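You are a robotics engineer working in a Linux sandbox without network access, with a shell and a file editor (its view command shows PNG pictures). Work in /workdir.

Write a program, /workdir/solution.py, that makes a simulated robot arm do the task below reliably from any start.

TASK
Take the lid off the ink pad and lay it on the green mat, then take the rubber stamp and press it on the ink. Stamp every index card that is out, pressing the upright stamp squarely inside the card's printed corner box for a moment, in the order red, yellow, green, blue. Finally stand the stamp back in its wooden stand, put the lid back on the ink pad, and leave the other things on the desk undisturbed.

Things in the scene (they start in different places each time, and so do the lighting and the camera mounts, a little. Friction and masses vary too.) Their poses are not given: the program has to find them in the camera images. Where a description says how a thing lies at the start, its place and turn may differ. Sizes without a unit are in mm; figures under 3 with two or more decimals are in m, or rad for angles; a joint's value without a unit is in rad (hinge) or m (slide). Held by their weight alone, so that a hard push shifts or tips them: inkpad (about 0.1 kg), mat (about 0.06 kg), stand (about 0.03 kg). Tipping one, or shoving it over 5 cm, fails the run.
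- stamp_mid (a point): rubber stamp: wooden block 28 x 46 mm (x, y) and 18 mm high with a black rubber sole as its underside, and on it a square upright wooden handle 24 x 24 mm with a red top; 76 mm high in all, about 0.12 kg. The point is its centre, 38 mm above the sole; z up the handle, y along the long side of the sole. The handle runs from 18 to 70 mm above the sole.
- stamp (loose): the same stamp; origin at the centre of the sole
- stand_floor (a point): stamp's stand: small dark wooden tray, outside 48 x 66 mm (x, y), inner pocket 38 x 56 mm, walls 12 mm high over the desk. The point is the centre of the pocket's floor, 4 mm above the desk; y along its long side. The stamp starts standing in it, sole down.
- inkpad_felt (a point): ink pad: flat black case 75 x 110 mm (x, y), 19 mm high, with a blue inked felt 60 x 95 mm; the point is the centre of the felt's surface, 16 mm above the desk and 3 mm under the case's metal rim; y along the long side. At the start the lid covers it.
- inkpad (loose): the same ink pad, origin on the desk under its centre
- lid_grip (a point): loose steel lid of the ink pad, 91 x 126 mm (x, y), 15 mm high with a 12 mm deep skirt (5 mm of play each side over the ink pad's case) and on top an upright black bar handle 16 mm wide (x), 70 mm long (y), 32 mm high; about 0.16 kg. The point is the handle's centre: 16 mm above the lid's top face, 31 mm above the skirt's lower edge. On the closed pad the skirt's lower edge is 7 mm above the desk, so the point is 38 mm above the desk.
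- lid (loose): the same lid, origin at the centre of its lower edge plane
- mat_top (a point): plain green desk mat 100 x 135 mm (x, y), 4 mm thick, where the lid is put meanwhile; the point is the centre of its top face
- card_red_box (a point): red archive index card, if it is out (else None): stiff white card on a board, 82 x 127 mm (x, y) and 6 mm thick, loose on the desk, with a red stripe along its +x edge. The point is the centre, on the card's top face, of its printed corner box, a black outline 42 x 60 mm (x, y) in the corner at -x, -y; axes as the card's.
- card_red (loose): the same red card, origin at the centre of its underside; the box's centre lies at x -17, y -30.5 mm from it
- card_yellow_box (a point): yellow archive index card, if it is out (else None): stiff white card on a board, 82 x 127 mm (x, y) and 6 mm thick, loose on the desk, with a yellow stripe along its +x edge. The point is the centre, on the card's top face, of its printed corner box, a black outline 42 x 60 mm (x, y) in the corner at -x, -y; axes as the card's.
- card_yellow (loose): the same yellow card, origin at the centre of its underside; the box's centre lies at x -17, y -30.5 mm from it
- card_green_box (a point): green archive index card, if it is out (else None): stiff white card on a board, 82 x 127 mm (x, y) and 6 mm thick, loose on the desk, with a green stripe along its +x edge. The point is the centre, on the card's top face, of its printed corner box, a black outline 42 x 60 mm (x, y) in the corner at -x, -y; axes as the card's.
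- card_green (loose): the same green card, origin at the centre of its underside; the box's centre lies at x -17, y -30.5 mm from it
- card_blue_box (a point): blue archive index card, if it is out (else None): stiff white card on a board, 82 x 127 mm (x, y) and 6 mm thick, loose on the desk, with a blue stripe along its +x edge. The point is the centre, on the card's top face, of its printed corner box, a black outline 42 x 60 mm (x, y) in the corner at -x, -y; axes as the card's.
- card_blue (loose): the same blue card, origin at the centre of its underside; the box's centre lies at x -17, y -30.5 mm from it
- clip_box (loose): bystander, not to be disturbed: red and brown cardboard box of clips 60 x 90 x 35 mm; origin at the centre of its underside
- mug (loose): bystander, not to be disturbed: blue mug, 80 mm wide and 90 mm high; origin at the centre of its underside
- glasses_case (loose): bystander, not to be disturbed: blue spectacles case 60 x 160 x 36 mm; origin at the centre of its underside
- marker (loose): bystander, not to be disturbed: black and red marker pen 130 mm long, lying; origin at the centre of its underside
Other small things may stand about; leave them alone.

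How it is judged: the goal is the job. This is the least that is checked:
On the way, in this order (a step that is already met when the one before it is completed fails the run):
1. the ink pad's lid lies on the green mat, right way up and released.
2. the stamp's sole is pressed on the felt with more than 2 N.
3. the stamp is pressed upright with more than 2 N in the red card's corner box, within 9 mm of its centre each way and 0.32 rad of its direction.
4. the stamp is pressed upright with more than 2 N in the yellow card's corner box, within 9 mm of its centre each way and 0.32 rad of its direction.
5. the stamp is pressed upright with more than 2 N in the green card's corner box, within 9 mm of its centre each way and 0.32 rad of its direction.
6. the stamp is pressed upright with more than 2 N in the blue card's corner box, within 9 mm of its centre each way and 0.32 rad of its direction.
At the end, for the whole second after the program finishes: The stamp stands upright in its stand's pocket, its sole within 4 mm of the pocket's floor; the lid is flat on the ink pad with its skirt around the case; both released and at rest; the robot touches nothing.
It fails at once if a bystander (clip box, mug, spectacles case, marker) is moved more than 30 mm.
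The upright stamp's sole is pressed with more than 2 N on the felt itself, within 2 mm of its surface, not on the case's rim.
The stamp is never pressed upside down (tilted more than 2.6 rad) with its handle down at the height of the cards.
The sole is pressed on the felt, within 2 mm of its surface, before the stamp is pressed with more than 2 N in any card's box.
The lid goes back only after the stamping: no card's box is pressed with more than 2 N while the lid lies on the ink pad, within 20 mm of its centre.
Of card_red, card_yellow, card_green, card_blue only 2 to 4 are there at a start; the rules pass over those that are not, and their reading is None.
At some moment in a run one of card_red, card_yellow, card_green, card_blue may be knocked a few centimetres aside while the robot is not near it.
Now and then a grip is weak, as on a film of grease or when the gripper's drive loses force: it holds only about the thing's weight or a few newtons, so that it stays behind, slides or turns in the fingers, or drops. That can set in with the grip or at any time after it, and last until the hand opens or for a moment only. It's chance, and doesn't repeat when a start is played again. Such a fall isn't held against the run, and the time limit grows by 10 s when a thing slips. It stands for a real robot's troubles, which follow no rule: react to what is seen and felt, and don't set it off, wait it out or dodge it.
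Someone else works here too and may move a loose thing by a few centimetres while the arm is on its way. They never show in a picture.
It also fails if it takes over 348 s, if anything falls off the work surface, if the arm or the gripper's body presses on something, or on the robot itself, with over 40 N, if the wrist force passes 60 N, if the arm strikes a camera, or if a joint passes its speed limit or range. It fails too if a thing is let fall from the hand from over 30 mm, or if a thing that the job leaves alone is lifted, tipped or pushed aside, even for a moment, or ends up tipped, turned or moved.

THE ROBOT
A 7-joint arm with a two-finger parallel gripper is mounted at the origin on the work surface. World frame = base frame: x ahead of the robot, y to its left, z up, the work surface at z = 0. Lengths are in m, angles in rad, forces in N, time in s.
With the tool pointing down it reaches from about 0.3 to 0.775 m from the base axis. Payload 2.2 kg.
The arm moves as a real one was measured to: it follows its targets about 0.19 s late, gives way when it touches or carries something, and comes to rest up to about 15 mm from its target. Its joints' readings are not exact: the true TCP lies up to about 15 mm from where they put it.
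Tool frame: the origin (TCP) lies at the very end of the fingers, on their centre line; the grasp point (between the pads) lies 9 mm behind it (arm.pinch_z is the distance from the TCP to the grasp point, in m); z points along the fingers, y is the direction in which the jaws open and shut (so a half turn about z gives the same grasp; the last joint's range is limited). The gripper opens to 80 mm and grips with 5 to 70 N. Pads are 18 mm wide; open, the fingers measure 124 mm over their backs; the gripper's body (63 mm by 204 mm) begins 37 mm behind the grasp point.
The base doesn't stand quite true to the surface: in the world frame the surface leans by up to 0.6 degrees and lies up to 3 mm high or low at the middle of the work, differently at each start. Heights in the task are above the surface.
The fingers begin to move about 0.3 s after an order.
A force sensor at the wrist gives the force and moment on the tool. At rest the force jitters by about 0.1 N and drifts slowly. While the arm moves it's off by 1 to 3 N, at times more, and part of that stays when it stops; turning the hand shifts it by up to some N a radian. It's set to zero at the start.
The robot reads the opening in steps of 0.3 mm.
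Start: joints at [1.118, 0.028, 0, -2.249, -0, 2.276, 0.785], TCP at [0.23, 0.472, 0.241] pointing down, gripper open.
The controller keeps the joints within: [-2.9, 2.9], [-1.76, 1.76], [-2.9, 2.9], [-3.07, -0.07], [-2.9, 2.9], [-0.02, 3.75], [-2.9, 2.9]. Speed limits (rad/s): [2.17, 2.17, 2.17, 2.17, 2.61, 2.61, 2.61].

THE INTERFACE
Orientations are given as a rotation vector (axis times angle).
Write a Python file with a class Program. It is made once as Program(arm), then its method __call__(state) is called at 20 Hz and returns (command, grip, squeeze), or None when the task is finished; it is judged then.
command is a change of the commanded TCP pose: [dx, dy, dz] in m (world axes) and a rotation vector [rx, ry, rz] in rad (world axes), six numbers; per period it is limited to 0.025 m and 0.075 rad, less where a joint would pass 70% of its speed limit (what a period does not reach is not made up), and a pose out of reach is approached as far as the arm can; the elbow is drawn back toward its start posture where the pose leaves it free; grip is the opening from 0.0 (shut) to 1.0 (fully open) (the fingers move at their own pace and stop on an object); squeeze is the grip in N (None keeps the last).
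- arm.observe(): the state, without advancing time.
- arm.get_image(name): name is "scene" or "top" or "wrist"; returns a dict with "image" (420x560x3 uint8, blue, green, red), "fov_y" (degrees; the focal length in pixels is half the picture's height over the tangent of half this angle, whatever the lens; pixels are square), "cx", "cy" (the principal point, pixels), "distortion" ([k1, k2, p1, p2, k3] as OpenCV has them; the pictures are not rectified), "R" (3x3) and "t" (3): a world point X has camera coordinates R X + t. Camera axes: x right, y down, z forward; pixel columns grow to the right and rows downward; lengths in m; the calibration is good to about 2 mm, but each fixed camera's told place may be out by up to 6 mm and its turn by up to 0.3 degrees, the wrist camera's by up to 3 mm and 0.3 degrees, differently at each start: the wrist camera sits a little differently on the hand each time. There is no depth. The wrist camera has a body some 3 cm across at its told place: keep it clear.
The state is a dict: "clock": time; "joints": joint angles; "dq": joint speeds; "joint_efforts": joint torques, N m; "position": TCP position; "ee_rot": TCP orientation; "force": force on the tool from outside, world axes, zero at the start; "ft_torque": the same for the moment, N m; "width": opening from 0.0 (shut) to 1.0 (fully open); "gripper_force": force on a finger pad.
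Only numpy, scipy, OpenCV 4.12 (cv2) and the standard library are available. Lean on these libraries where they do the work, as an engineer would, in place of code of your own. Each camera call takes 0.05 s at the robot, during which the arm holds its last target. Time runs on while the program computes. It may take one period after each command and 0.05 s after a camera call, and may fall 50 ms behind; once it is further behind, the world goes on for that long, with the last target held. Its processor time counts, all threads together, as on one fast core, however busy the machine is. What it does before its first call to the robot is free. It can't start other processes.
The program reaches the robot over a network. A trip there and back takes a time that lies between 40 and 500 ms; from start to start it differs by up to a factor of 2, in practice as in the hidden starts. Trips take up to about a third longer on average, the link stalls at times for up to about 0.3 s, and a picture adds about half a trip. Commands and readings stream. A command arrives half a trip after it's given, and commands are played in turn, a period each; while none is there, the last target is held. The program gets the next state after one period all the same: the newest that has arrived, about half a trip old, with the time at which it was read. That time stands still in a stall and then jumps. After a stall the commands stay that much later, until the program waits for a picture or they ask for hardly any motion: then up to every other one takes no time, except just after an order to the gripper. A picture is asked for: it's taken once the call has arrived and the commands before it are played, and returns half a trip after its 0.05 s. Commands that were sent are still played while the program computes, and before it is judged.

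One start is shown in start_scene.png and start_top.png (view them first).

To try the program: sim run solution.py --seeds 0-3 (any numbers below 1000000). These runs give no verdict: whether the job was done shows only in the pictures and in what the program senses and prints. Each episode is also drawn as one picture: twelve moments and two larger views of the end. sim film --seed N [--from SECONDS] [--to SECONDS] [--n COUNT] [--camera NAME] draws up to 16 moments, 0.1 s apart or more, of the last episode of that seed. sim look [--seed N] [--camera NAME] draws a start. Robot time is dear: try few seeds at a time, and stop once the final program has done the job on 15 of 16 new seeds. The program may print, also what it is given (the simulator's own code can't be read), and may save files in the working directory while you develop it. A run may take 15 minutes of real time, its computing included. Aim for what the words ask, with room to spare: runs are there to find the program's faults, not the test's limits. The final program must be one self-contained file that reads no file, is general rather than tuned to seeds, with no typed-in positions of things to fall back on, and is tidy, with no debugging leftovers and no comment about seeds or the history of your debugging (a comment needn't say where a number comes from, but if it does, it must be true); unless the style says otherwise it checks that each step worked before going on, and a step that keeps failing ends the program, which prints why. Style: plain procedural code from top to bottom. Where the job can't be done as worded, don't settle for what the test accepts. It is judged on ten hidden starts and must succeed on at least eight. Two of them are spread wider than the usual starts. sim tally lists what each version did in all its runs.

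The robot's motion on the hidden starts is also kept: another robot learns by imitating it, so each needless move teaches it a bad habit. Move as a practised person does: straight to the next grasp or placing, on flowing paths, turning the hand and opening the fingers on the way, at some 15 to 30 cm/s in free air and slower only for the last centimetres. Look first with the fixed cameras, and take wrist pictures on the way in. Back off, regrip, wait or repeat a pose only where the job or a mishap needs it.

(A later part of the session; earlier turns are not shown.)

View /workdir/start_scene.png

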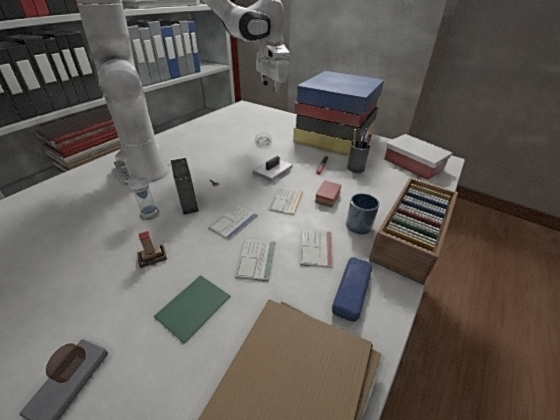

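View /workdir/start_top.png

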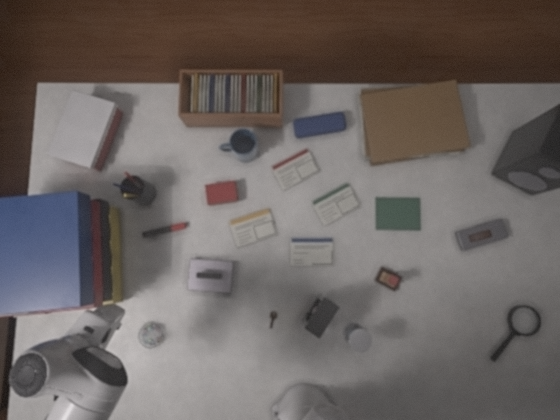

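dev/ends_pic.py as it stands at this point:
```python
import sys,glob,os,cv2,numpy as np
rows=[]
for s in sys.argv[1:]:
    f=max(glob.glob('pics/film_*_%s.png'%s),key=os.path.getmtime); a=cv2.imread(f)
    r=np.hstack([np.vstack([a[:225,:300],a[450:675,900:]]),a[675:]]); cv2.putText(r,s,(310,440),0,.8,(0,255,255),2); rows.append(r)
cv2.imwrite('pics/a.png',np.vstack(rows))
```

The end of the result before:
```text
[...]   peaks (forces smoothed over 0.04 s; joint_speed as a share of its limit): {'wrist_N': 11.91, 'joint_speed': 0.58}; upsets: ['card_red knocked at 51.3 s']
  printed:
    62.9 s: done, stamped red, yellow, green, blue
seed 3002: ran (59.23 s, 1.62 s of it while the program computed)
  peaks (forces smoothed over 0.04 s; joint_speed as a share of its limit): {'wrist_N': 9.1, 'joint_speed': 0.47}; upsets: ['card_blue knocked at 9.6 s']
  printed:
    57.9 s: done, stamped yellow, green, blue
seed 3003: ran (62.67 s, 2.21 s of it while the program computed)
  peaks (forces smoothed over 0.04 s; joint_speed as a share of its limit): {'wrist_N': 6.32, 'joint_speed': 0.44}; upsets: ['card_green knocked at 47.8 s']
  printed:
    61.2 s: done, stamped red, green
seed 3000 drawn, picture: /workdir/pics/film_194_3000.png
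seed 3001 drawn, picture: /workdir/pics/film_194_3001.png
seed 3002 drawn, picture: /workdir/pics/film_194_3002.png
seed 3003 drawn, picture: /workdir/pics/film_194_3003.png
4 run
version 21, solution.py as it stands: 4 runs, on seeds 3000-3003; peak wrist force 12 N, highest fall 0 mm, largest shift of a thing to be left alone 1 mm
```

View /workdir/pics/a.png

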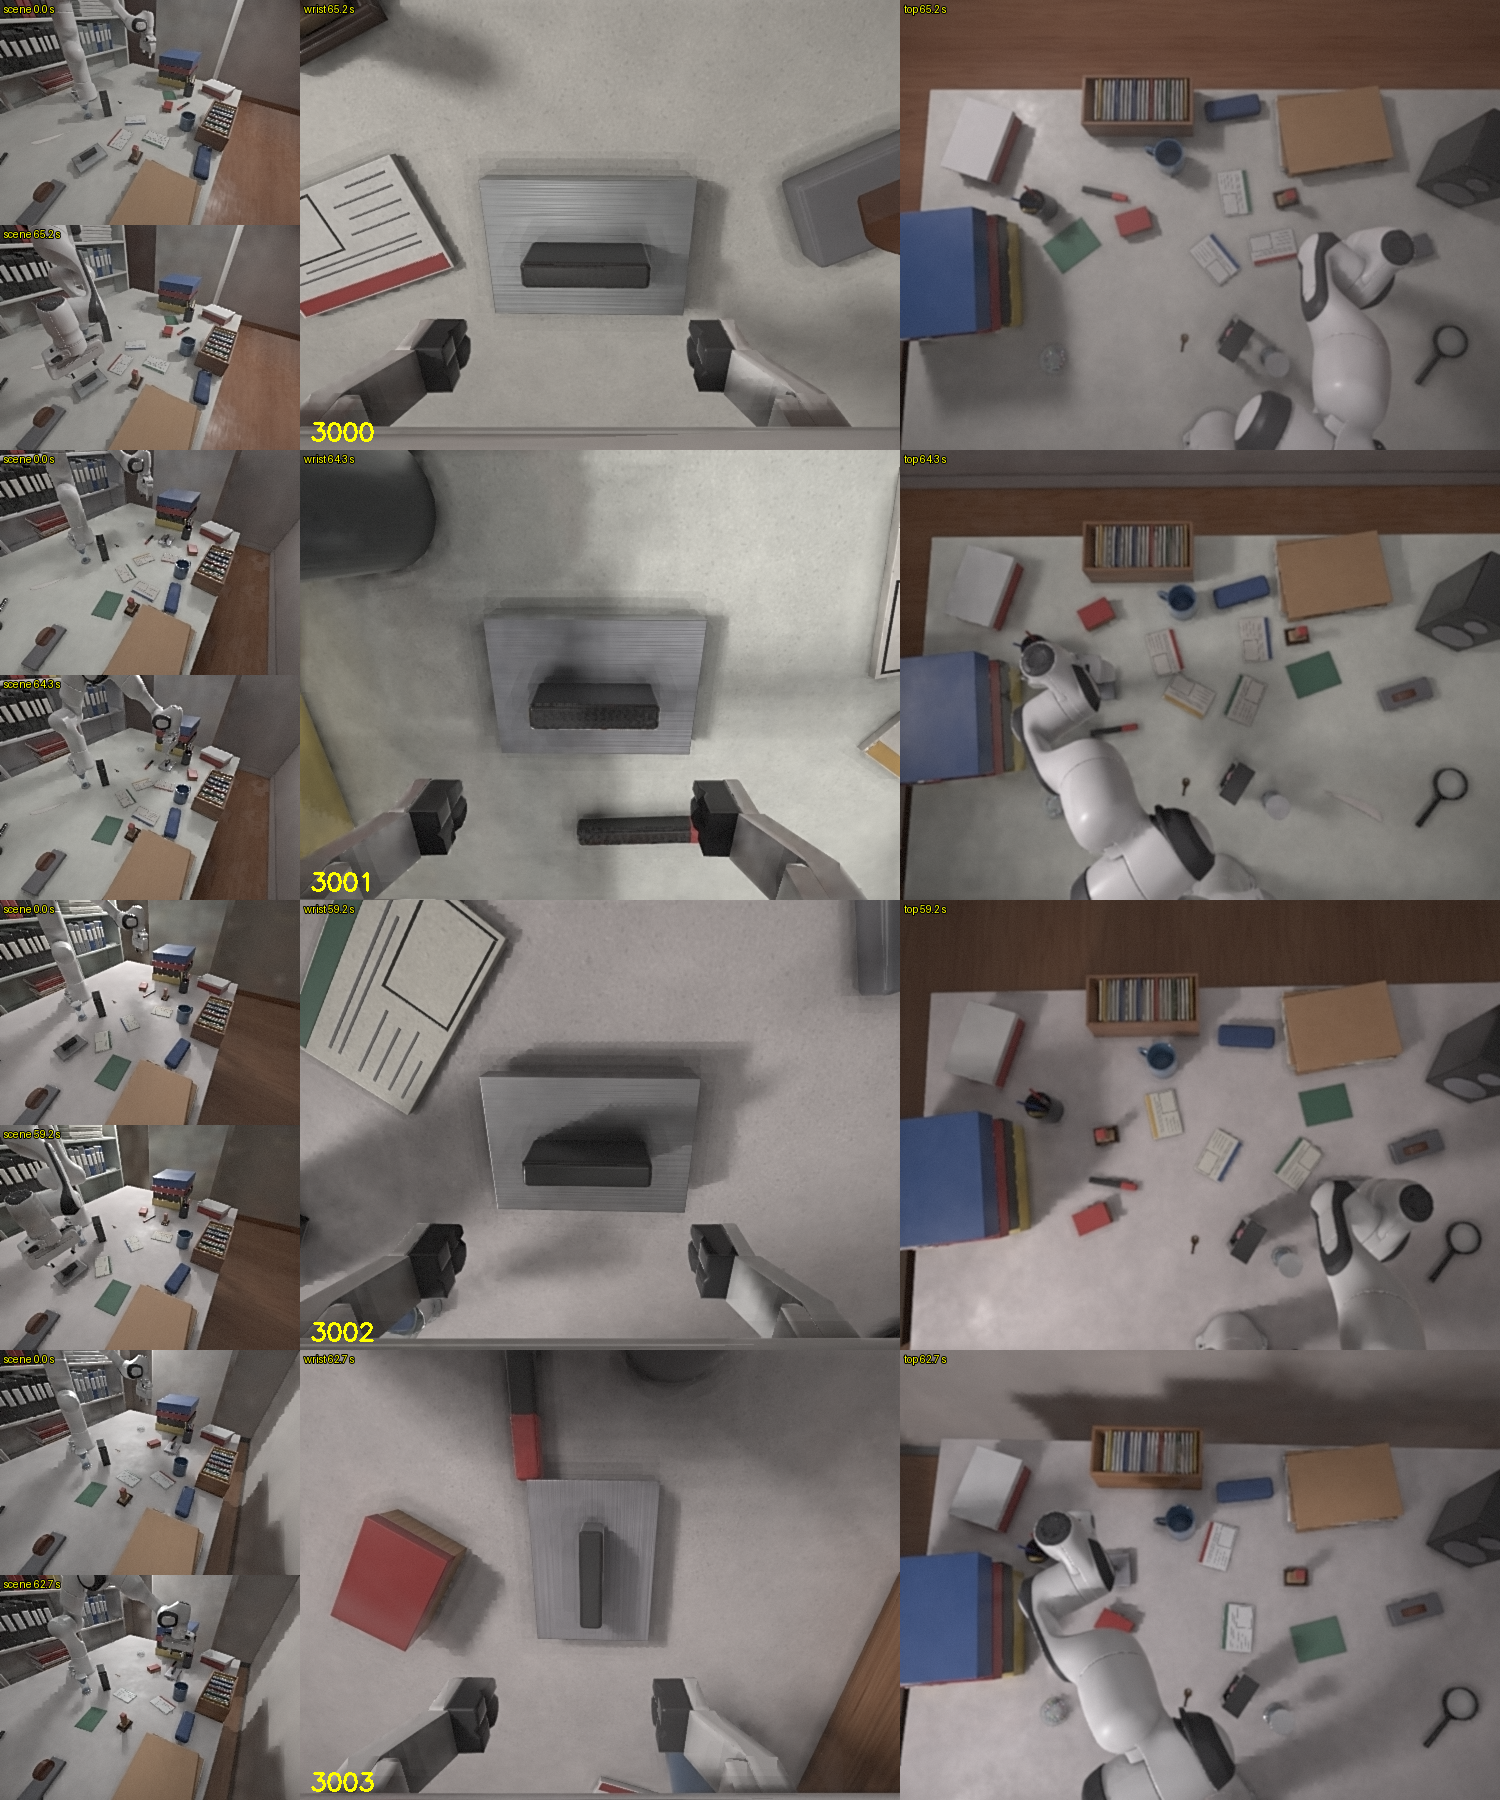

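```bash
cd /workdir && sim film --seed 3003 --camera wrist --from 2.5 --to 8 --n 8; sim film --seed 3003 --camera wrist --from 55.5 --to 61 --n 8; python3 -c "
import cv2,numpy as np
cv2.imwrite('pics/a.png',np.vstack([cv2.imread('pics/part_%d_3003.png'%i) for i in (26,27)]))"
```

View /workdir/pics/a.png

```text
picture: /workdir/pics/part_26_3003.png
picture: /workdir/pics/part_27_3003.png
```

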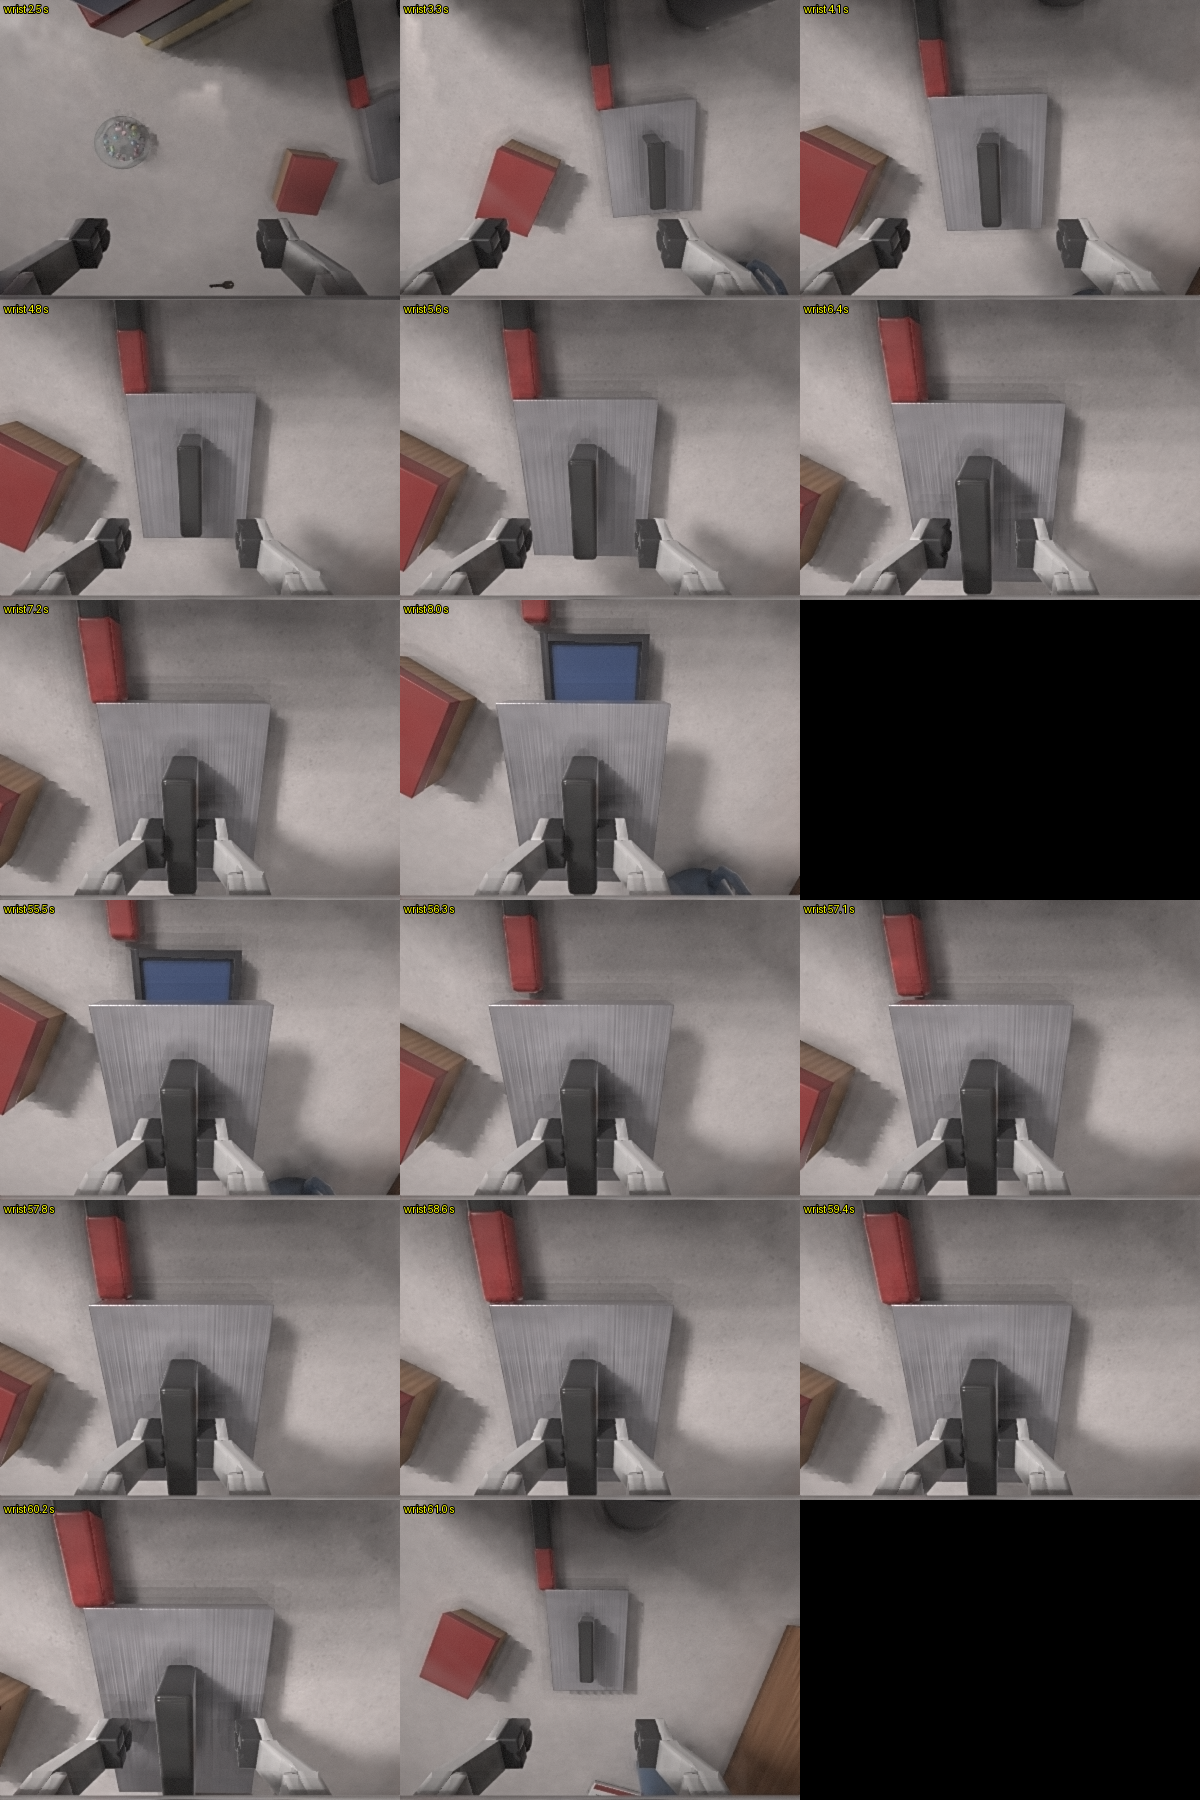

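```bash
cd /workdir && sim run solution.py --seeds 3004-3007 | tee out_g.txt; sim tally | grep "as it stands"; python3 dev/ends_pic.py 3004 3005 3006 3007
```

View /workdir/pics/a.png

```text
seed 3004: ran (72.56 s, 2.73 s of it while the program computed)
  peaks (forces smoothed over 0.04 s; joint_speed as a share of its limit): {'wrist_N': 9.67, 'joint_speed': 0.49}; upsets: ['card_yellow knocked at 48.1 s']
  printed:
    71.2 s: done, stamped red, yellow, green, blue
seed 3005: ran (57.07 s, 1.88 s of it while the program computed)
  peaks (forces smoothed over 0.04 s; joint_speed as a share of its limit): {'wrist_N': 8.64, 'joint_speed': 0.5}; upsets: ['mat was moved 35 mm at 10.8 s', 'card_blue knocked at 21.3 s']
  printed:
    55.7 s: done, stamped red, blue
seed 3006: ran (62.29 s, 2.63 s of it while the program computed)
  peaks (forces smoothed over 0.04 s; joint_speed as a share of its limit): {'wrist_N': 11.4, 'joint_speed': 0.49}; upsets: ['mat was moved 27 mm at 6.7 s', 'card_red knocked at 19.9 s']
  printed:
    60.9 s: done, stamped red, yellow, green
seed 3007: ran (58.31 s, 2.52 s of it while the program computed)
  peaks (forces smoothed over 0.04 s; joint_speed as a share of its limit): {'wrist_N': 8.48, 'joint_speed': 0.57}; upsets: ['mat was moved 22 mm at 9.8 s', 'card_green knocked at 49.7 s']
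  printed:
    56.9 s: done, stamped yellow, green
seed 3004 drawn, picture: /workdir/pics/film_198_3004.png
seed 3005 drawn, picture: /workdir/pics/film_198_3005.png
seed 3006 drawn, picture: /workdir/pics/film_198_3006.png
seed 3007 drawn, picture: /workdir/pics/film_198_3007.png
4 run
version 21, solution.py as it stands: 8 runs, on seeds 3000-3007; peak wrist force 12 N, highest fall 0 mm, largest shift of a thing to be left alone 1 mm
```

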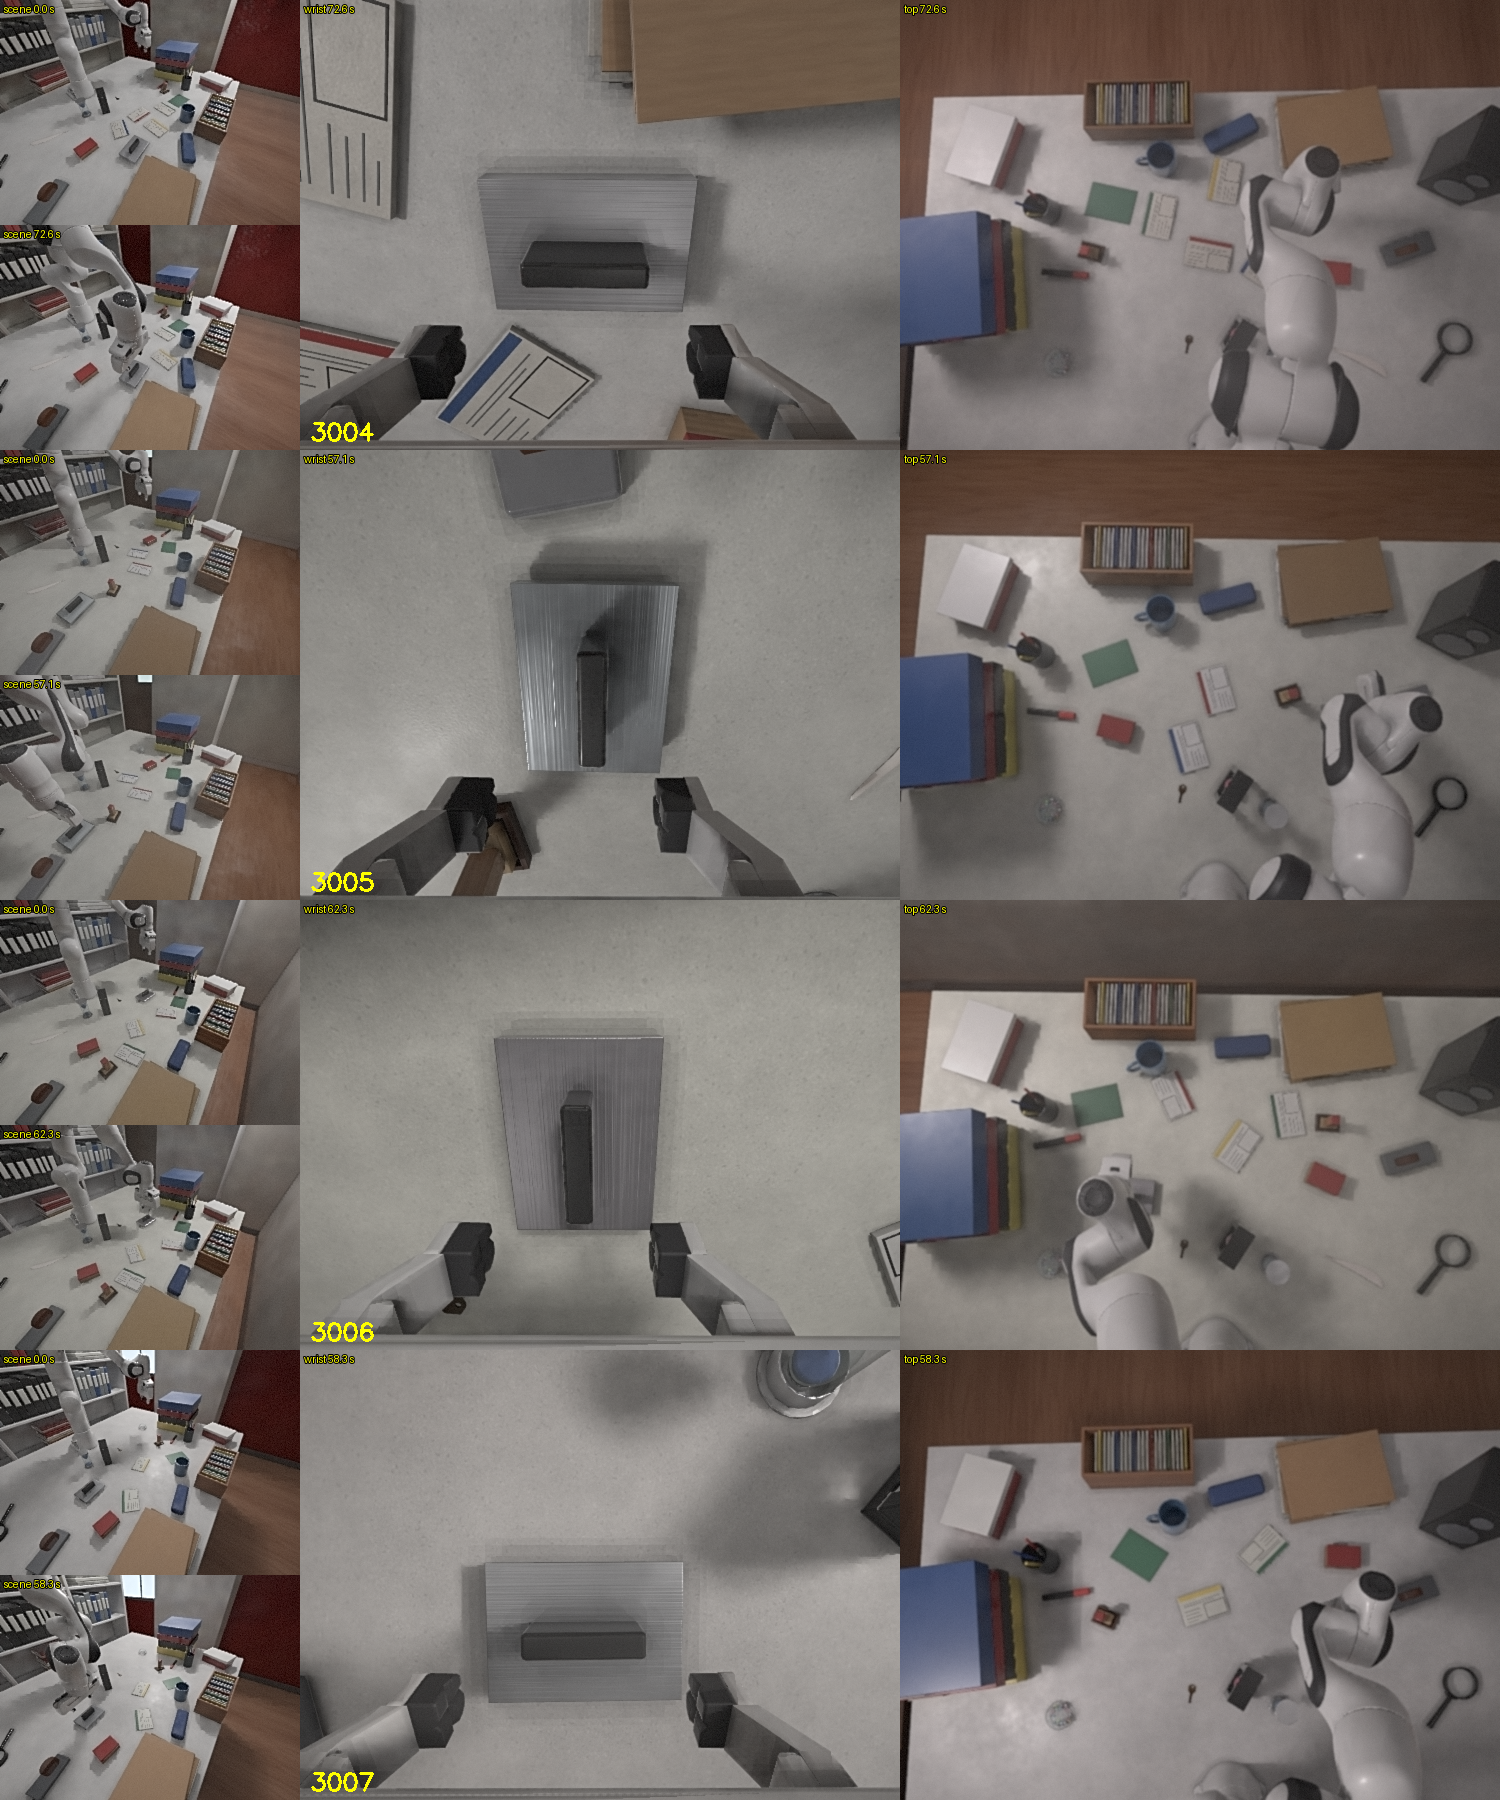

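```bash
cd /workdir && sim run solution.py --seeds 3008-3011 | tee out_h.txt; sim tally | grep "as it stands"; python3 dev/ends_pic.py 3008 3009 3010 3011
```

View /workdir/pics/a.png

```text
seed 3008: ran (62.94 s, 2.33 s of it while the program computed)
  peaks (forces smoothed over 0.04 s; joint_speed as a share of its limit): {'wrist_N': 8.4, 'joint_speed': 0.39}; upsets: ['mat was moved 26 mm at 4.3 s']
  printed:
    61.6 s: done, stamped red, green, blue
seed 3009: ran (67.25 s, 2.15 s of it while the program computed)
  peaks (forces smoothed over 0.04 s; joint_speed as a share of its limit): {'wrist_N': 11.68, 'joint_speed': 0.55}; upsets: ['mat was moved 21 mm at 3.8 s', 'card_red knocked at 51.7 s']
  printed:
    65.9 s: done, stamped red, yellow, green, blue
seed 3010: ran (67.58 s, 2.01 s of it while the program computed)
  peaks (forces smoothed over 0.04 s; joint_speed as a share of its limit): {'wrist_N': 6.51, 'joint_speed': 0.52}; upsets: ['mat was moved 18 mm at 8.6 s', 'card_blue knocked at 16.9 s']
  printed:
    66.2 s: done, stamped red, yellow, green, blue
seed 3011: ran (66.16 s, 2.27 s of it while the program computed)
  peaks (forces smoothed over 0.04 s; joint_speed as a share of its limit): {'wrist_N': 6.25, 'joint_speed': 0.46}; upsets: ['mat was moved 27 mm at 10.4 s']
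  printed:
    64.8 s: done, stamped red, yellow, green
seed 3008 drawn, picture: /workdir/pics/film_202_3008.png
seed 3009 drawn, picture: /workdir/pics/film_202_3009.png
seed 3010 drawn, picture: /workdir/pics/film_202_3010.png
seed 3011 drawn, picture: /workdir/pics/film_202_3011.png
4 run
version 21, solution.py as it stands: 12 runs, on seeds 3000-3011; peak wrist force 12 N, highest fall 0 mm, largest shift of a thing to be left alone 4 mm
```

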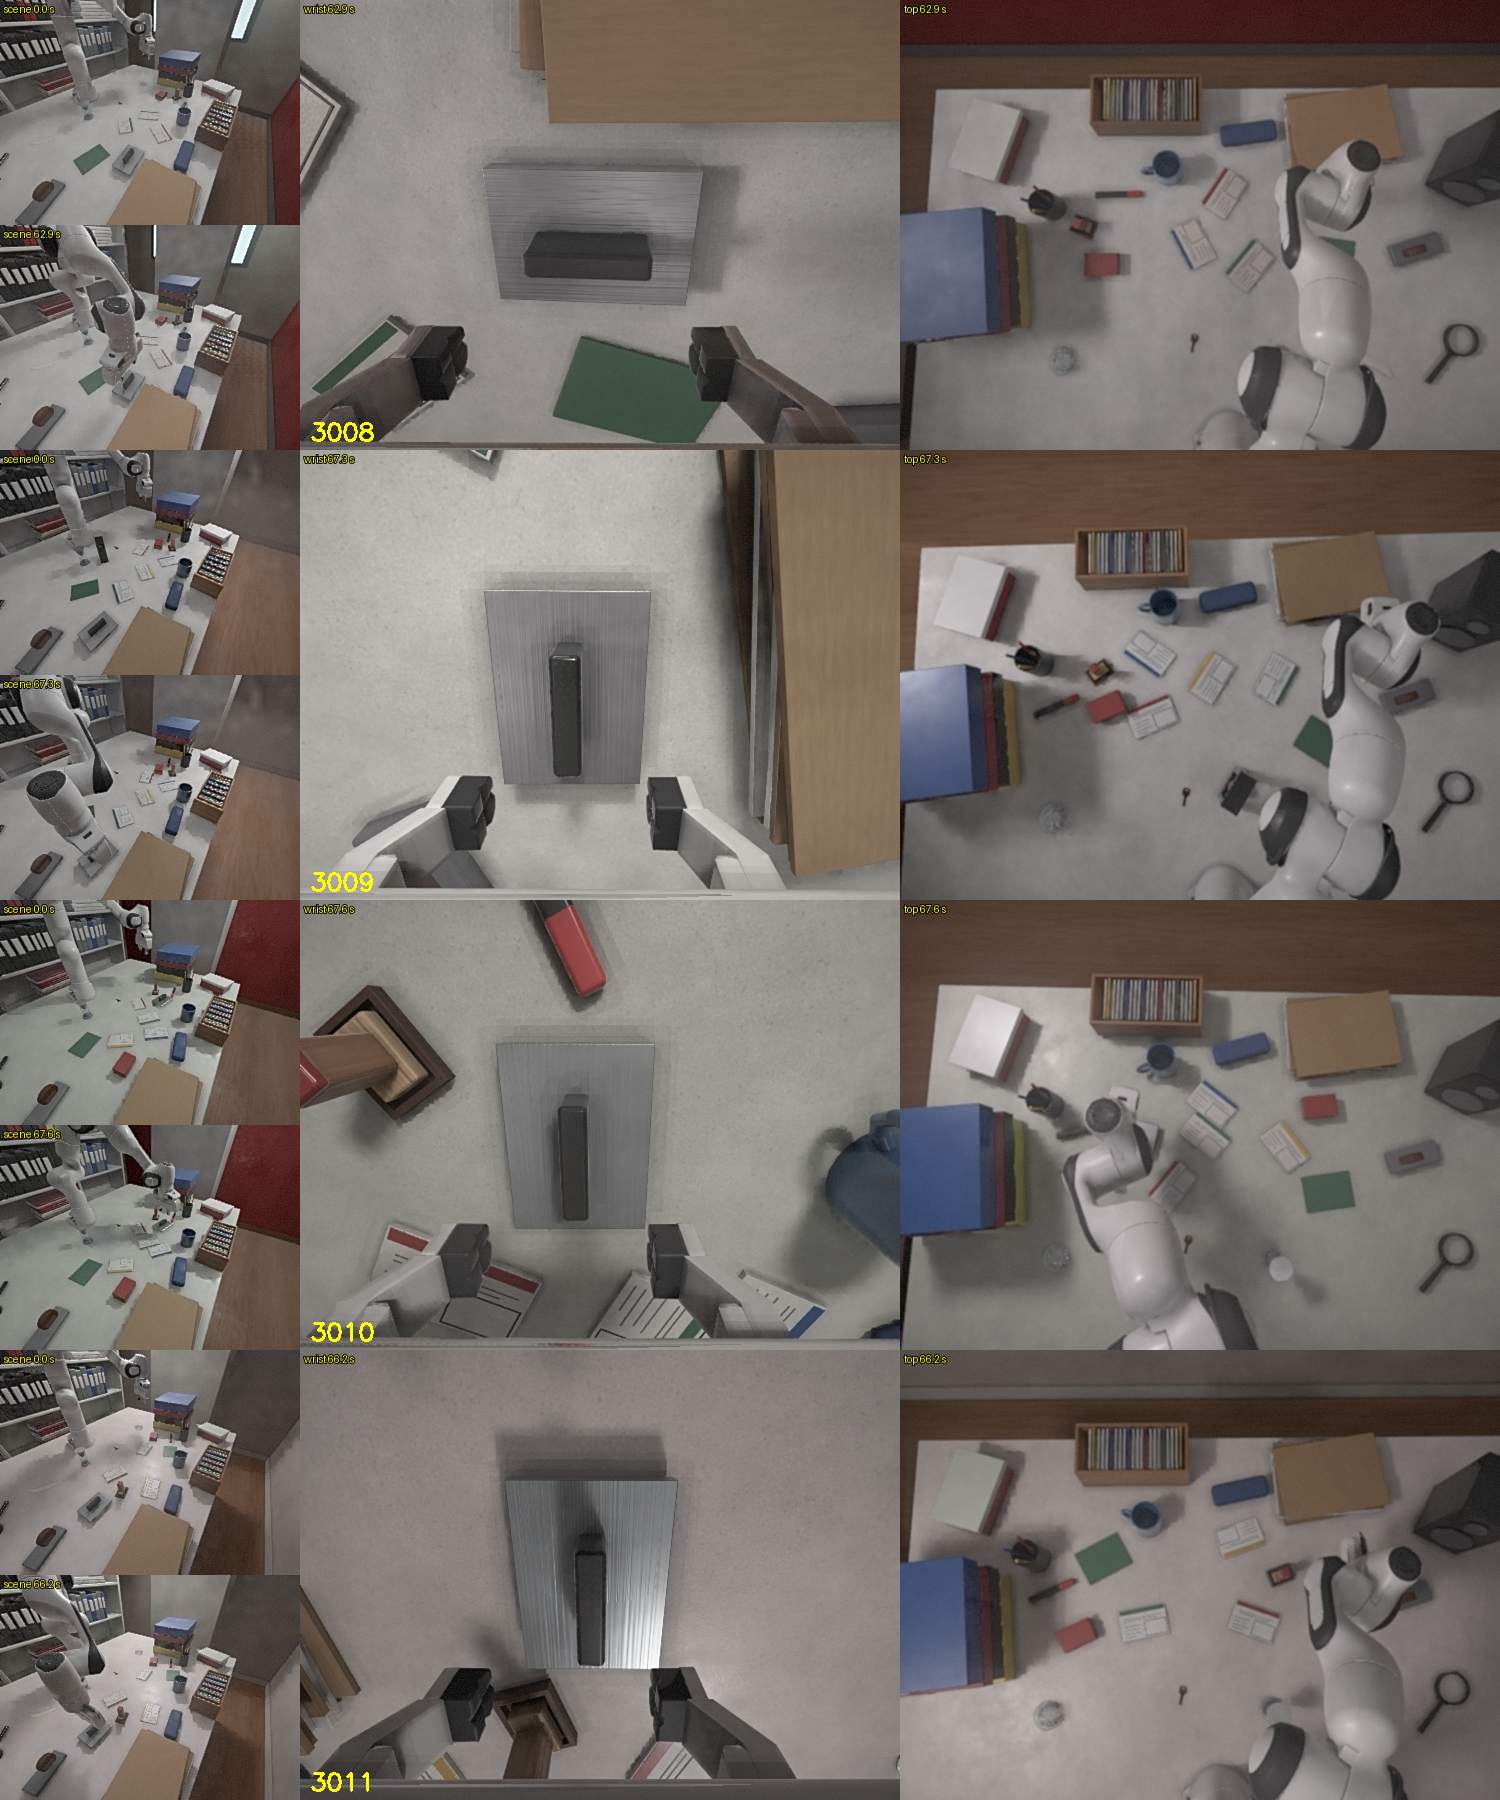

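```bash
cd /workdir && sim film --seed 3009 --camera scene --from 0 --to 51.5 --n 2; sim film --seed 3009 --camera scene --from 51.5 --to 54 --n 2; python3 -c "
import cv2,numpy as np
a,b=(cv2.imread('pics/part_%d_3009.png'%i) for i in (28,29))
F=[a[:,:600],a[:,600:],b[:,600:]]
c=lambda I:cv2.resize(I[140:250,270:370],None,fx=5,fy=5,interpolation=cv2.INTER_CUBIC)
d=lambda A,B:cv2.convertScaleAbs(c(cv2.absdiff(A,B)),alpha=3)
cv2.imwrite('pics/b.png',np.vstack([np.hstack([c(f) for f in F]),np.hstack([c(F[0])*0,d(F[0],F[1]),d(F[1],F[2])])]))"
```

View /workdir/pics/b.png

```bash
cd /workdir && sim run solution.py --seeds 3012-3015 | tee out_i.txt; sim tally | grep "as it stands"; python3 dev/ends_pic.py 3012 3013 3014 3015
```

View /workdir/pics/a.png

```text
picture: /workdir/pics/part_28_3009.png
picture: /workdir/pics/part_29_3009.png
```

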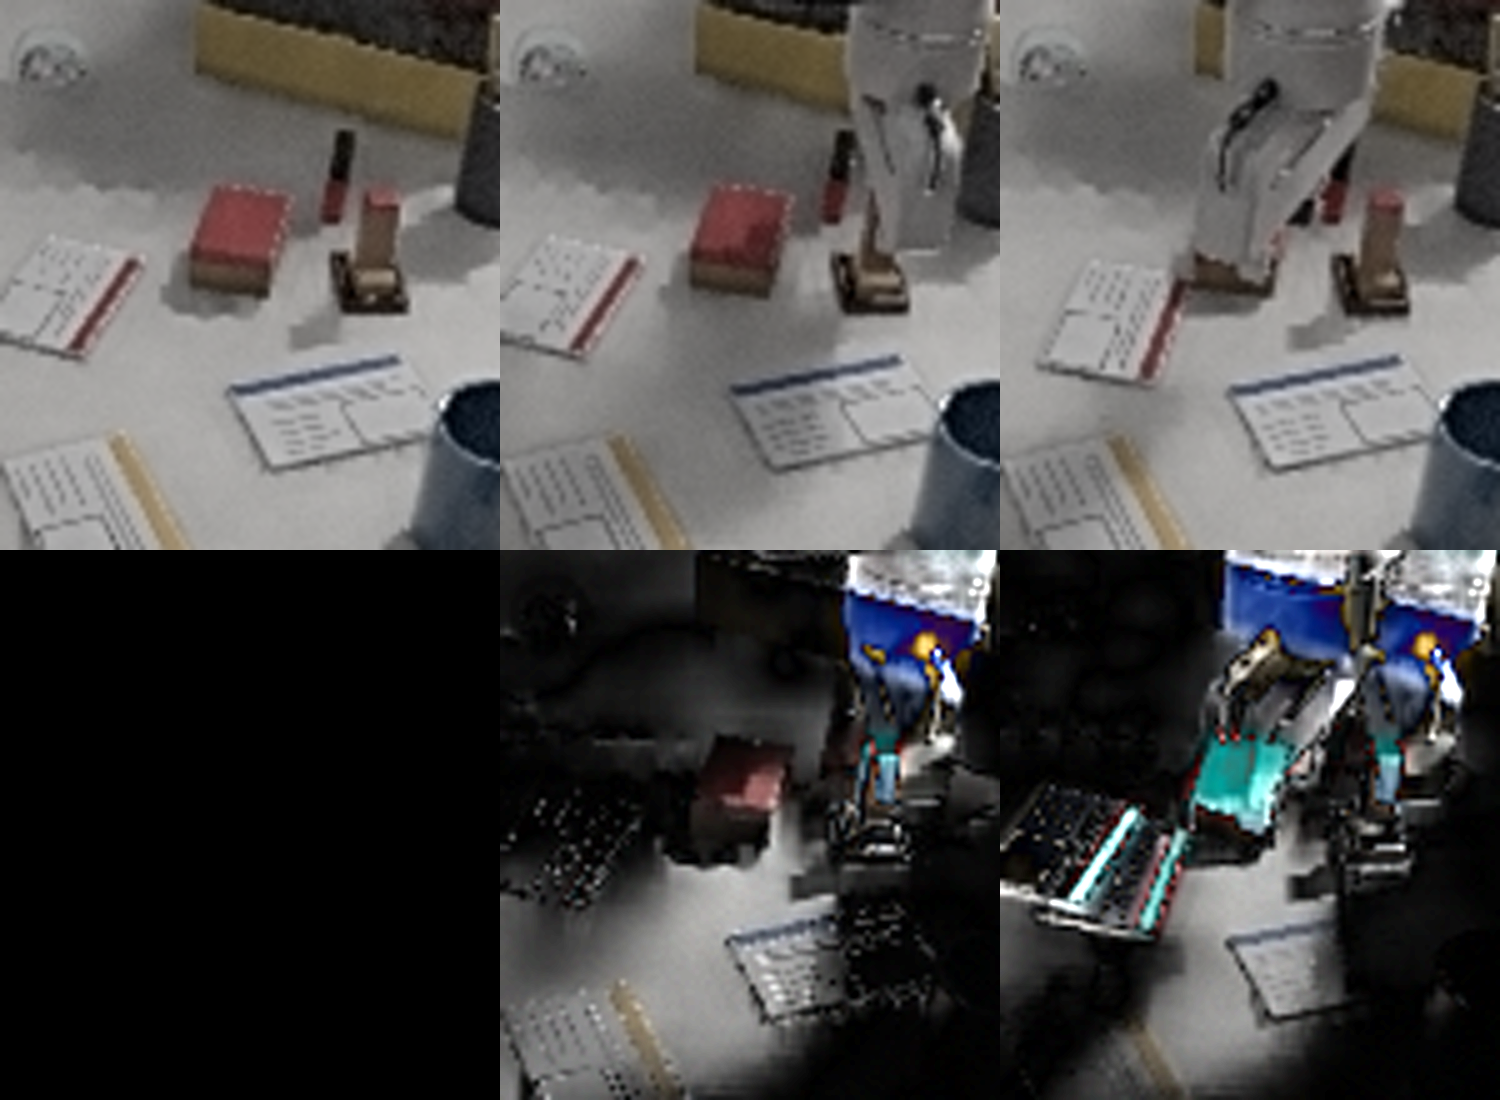

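```text
seed 3012: ran (55.52 s, 2.26 s of it while the program computed)
  peaks (forces smoothed over 0.04 s; joint_speed as a share of its limit): {'wrist_N': 8.96, 'joint_speed': 0.47}; upsets: ['card_green knocked at 22.6 s']
  printed:
    54.1 s: done, stamped green, blue
seed 3013: ran (56.16 s, 2.07 s of it while the program computed)
  peaks (forces smoothed over 0.04 s; joint_speed as a share of its limit): {'wrist_N': 7.56, 'joint_speed': 0.43}; upsets: ['card_yellow knocked at 37.6 s']
  printed:
    54.8 s: done, stamped red, yellow
seed 3014: ran (63.14 s, 2.66 s of it while the program computed)
  peaks (forces smoothed over 0.04 s; joint_speed as a share of its limit): {'wrist_N': 7.34, 'joint_speed': 0.4}; upsets: ['mat was moved 22 mm at 7.5 s']
  printed:
    17.6 s: the stamp slipped out of the fingers
    28.9 s: the stamp has slid in the fingers
    61.8 s: done, stamped red, green
seed 3015: ran (64.11 s, 2.03 s of it while the program computed)
  peaks (forces smoothed over 0.04 s; joint_speed as a share of its limit): {'wrist_N': 9.56, 'joint_speed': 0.47}; upsets: ['mat was moved 17 mm at 2.0 s', 'card_red knocked at 44.9 s']
  printed:
    62.7 s: done, stamped red, yellow, green, blue
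seed 3012 drawn, picture: /workdir/pics/film_206_3012.png
seed 3013 drawn, picture: /workdir/pics/film_206_3013.png
seed 3014 drawn, picture: /workdir/pics/film_206_3014.png
seed 3015 drawn, picture: /workdir/pics/film_206_3015.png
4 run
version 21, solution.py as it stands: 16 runs, on seeds 3000-3015; peak wrist force 12 N, highest fall 0 mm, largest shift of a thing to be left alone 4 mm
```

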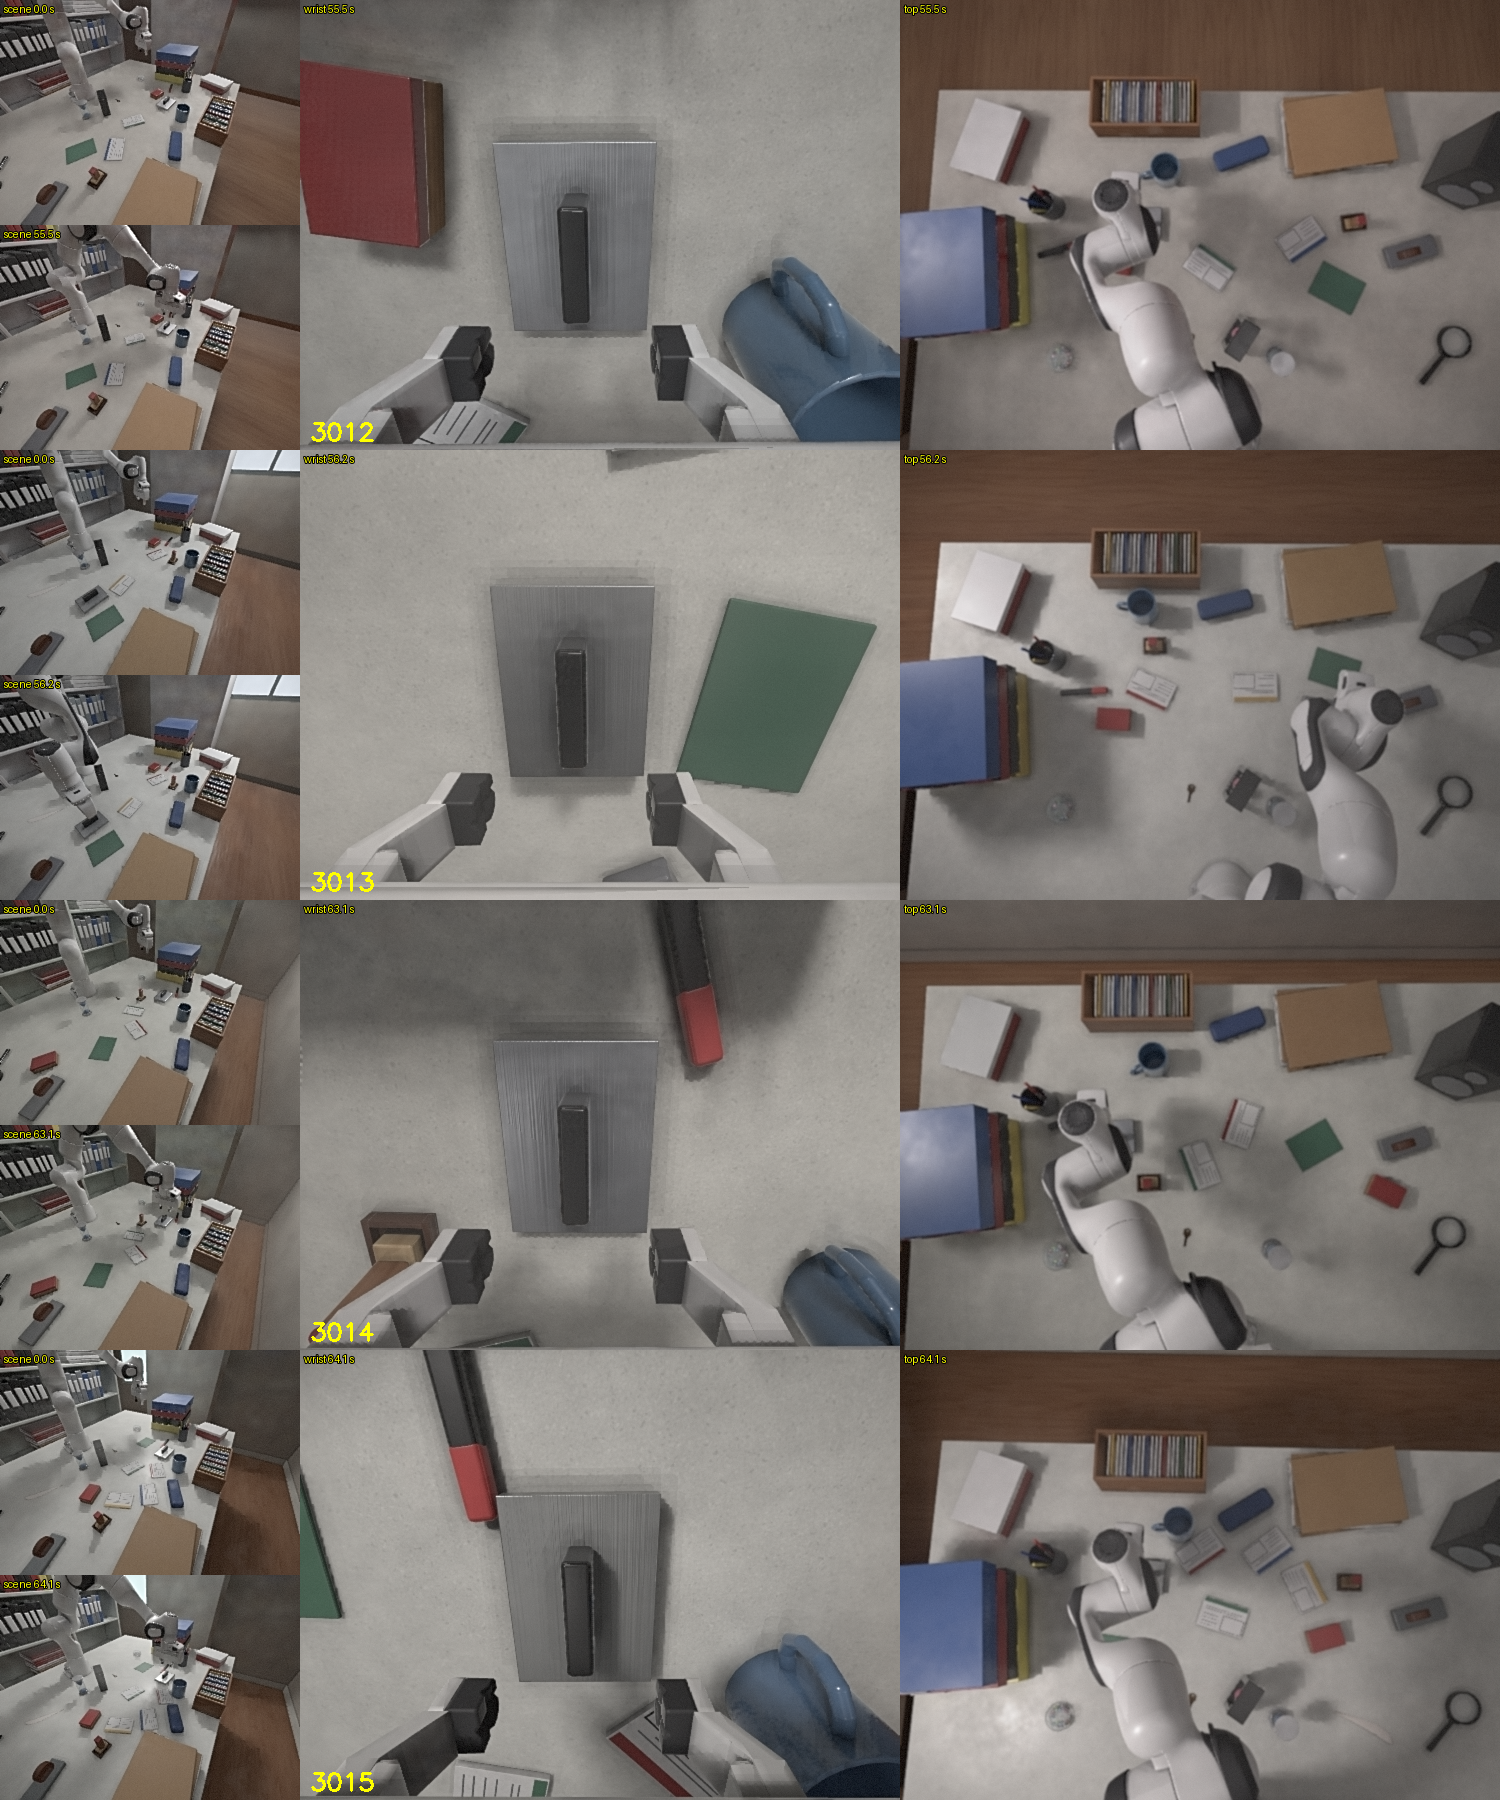

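```bash
cd /workdir && md5sum solution.py; wc -l solution.py; grep -n "open(\|import \|print(\|seed\|pickle" solution.py; cat out_[fghi].txt | grep -c "knocked"; cat out_[fghi].txt | grep -c "mat was moved"; cat out_[fghi].txt | grep -o "ran ([0-9.]*" | sort -t'(' -k2 -n | sed -n '1p;$p'; python3 -m pyflakes solution.py 2>&1 | head -3; rm -rf dev_v15
```

```text
ba440e85aae6c7e9b146780c08f22cc3  solution.py
1270 solution.py
9:import itertools
10:from types import SimpleNamespace
12:import cv2
13:import numpy as np
14:from scipy.spatial.transform import Rotation
418:        paper = np.percentile(colours[footprint(card @ pose(x=-8 * MM), (55, 110), 0)][:, 0], 25)
438:        return max(((score - 2 * max(chroma[footprint(T, (70, 125), 0)].max() - 0.15, 0), T) for score, T in matches),
447:            if new and chroma[footprint(T, (60, 120), 0)].max() < 0.27:
469:def footprint(T, size, margin):
1179:        print(f"{robot.state['clock']:.1f} s: the stamp has slid in the fingers")
1238:            print(f"{robot.state['clock']:.1f} s: {setback}")
1256:    print(f"{robot.state['clock']:.1f} s: done, stamped {', '.join(cards)}")
1269:            print(f"{state['clock']:.1f} s: giving up: {reason}")
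12
10
ran (55.52
ran (72.56
```

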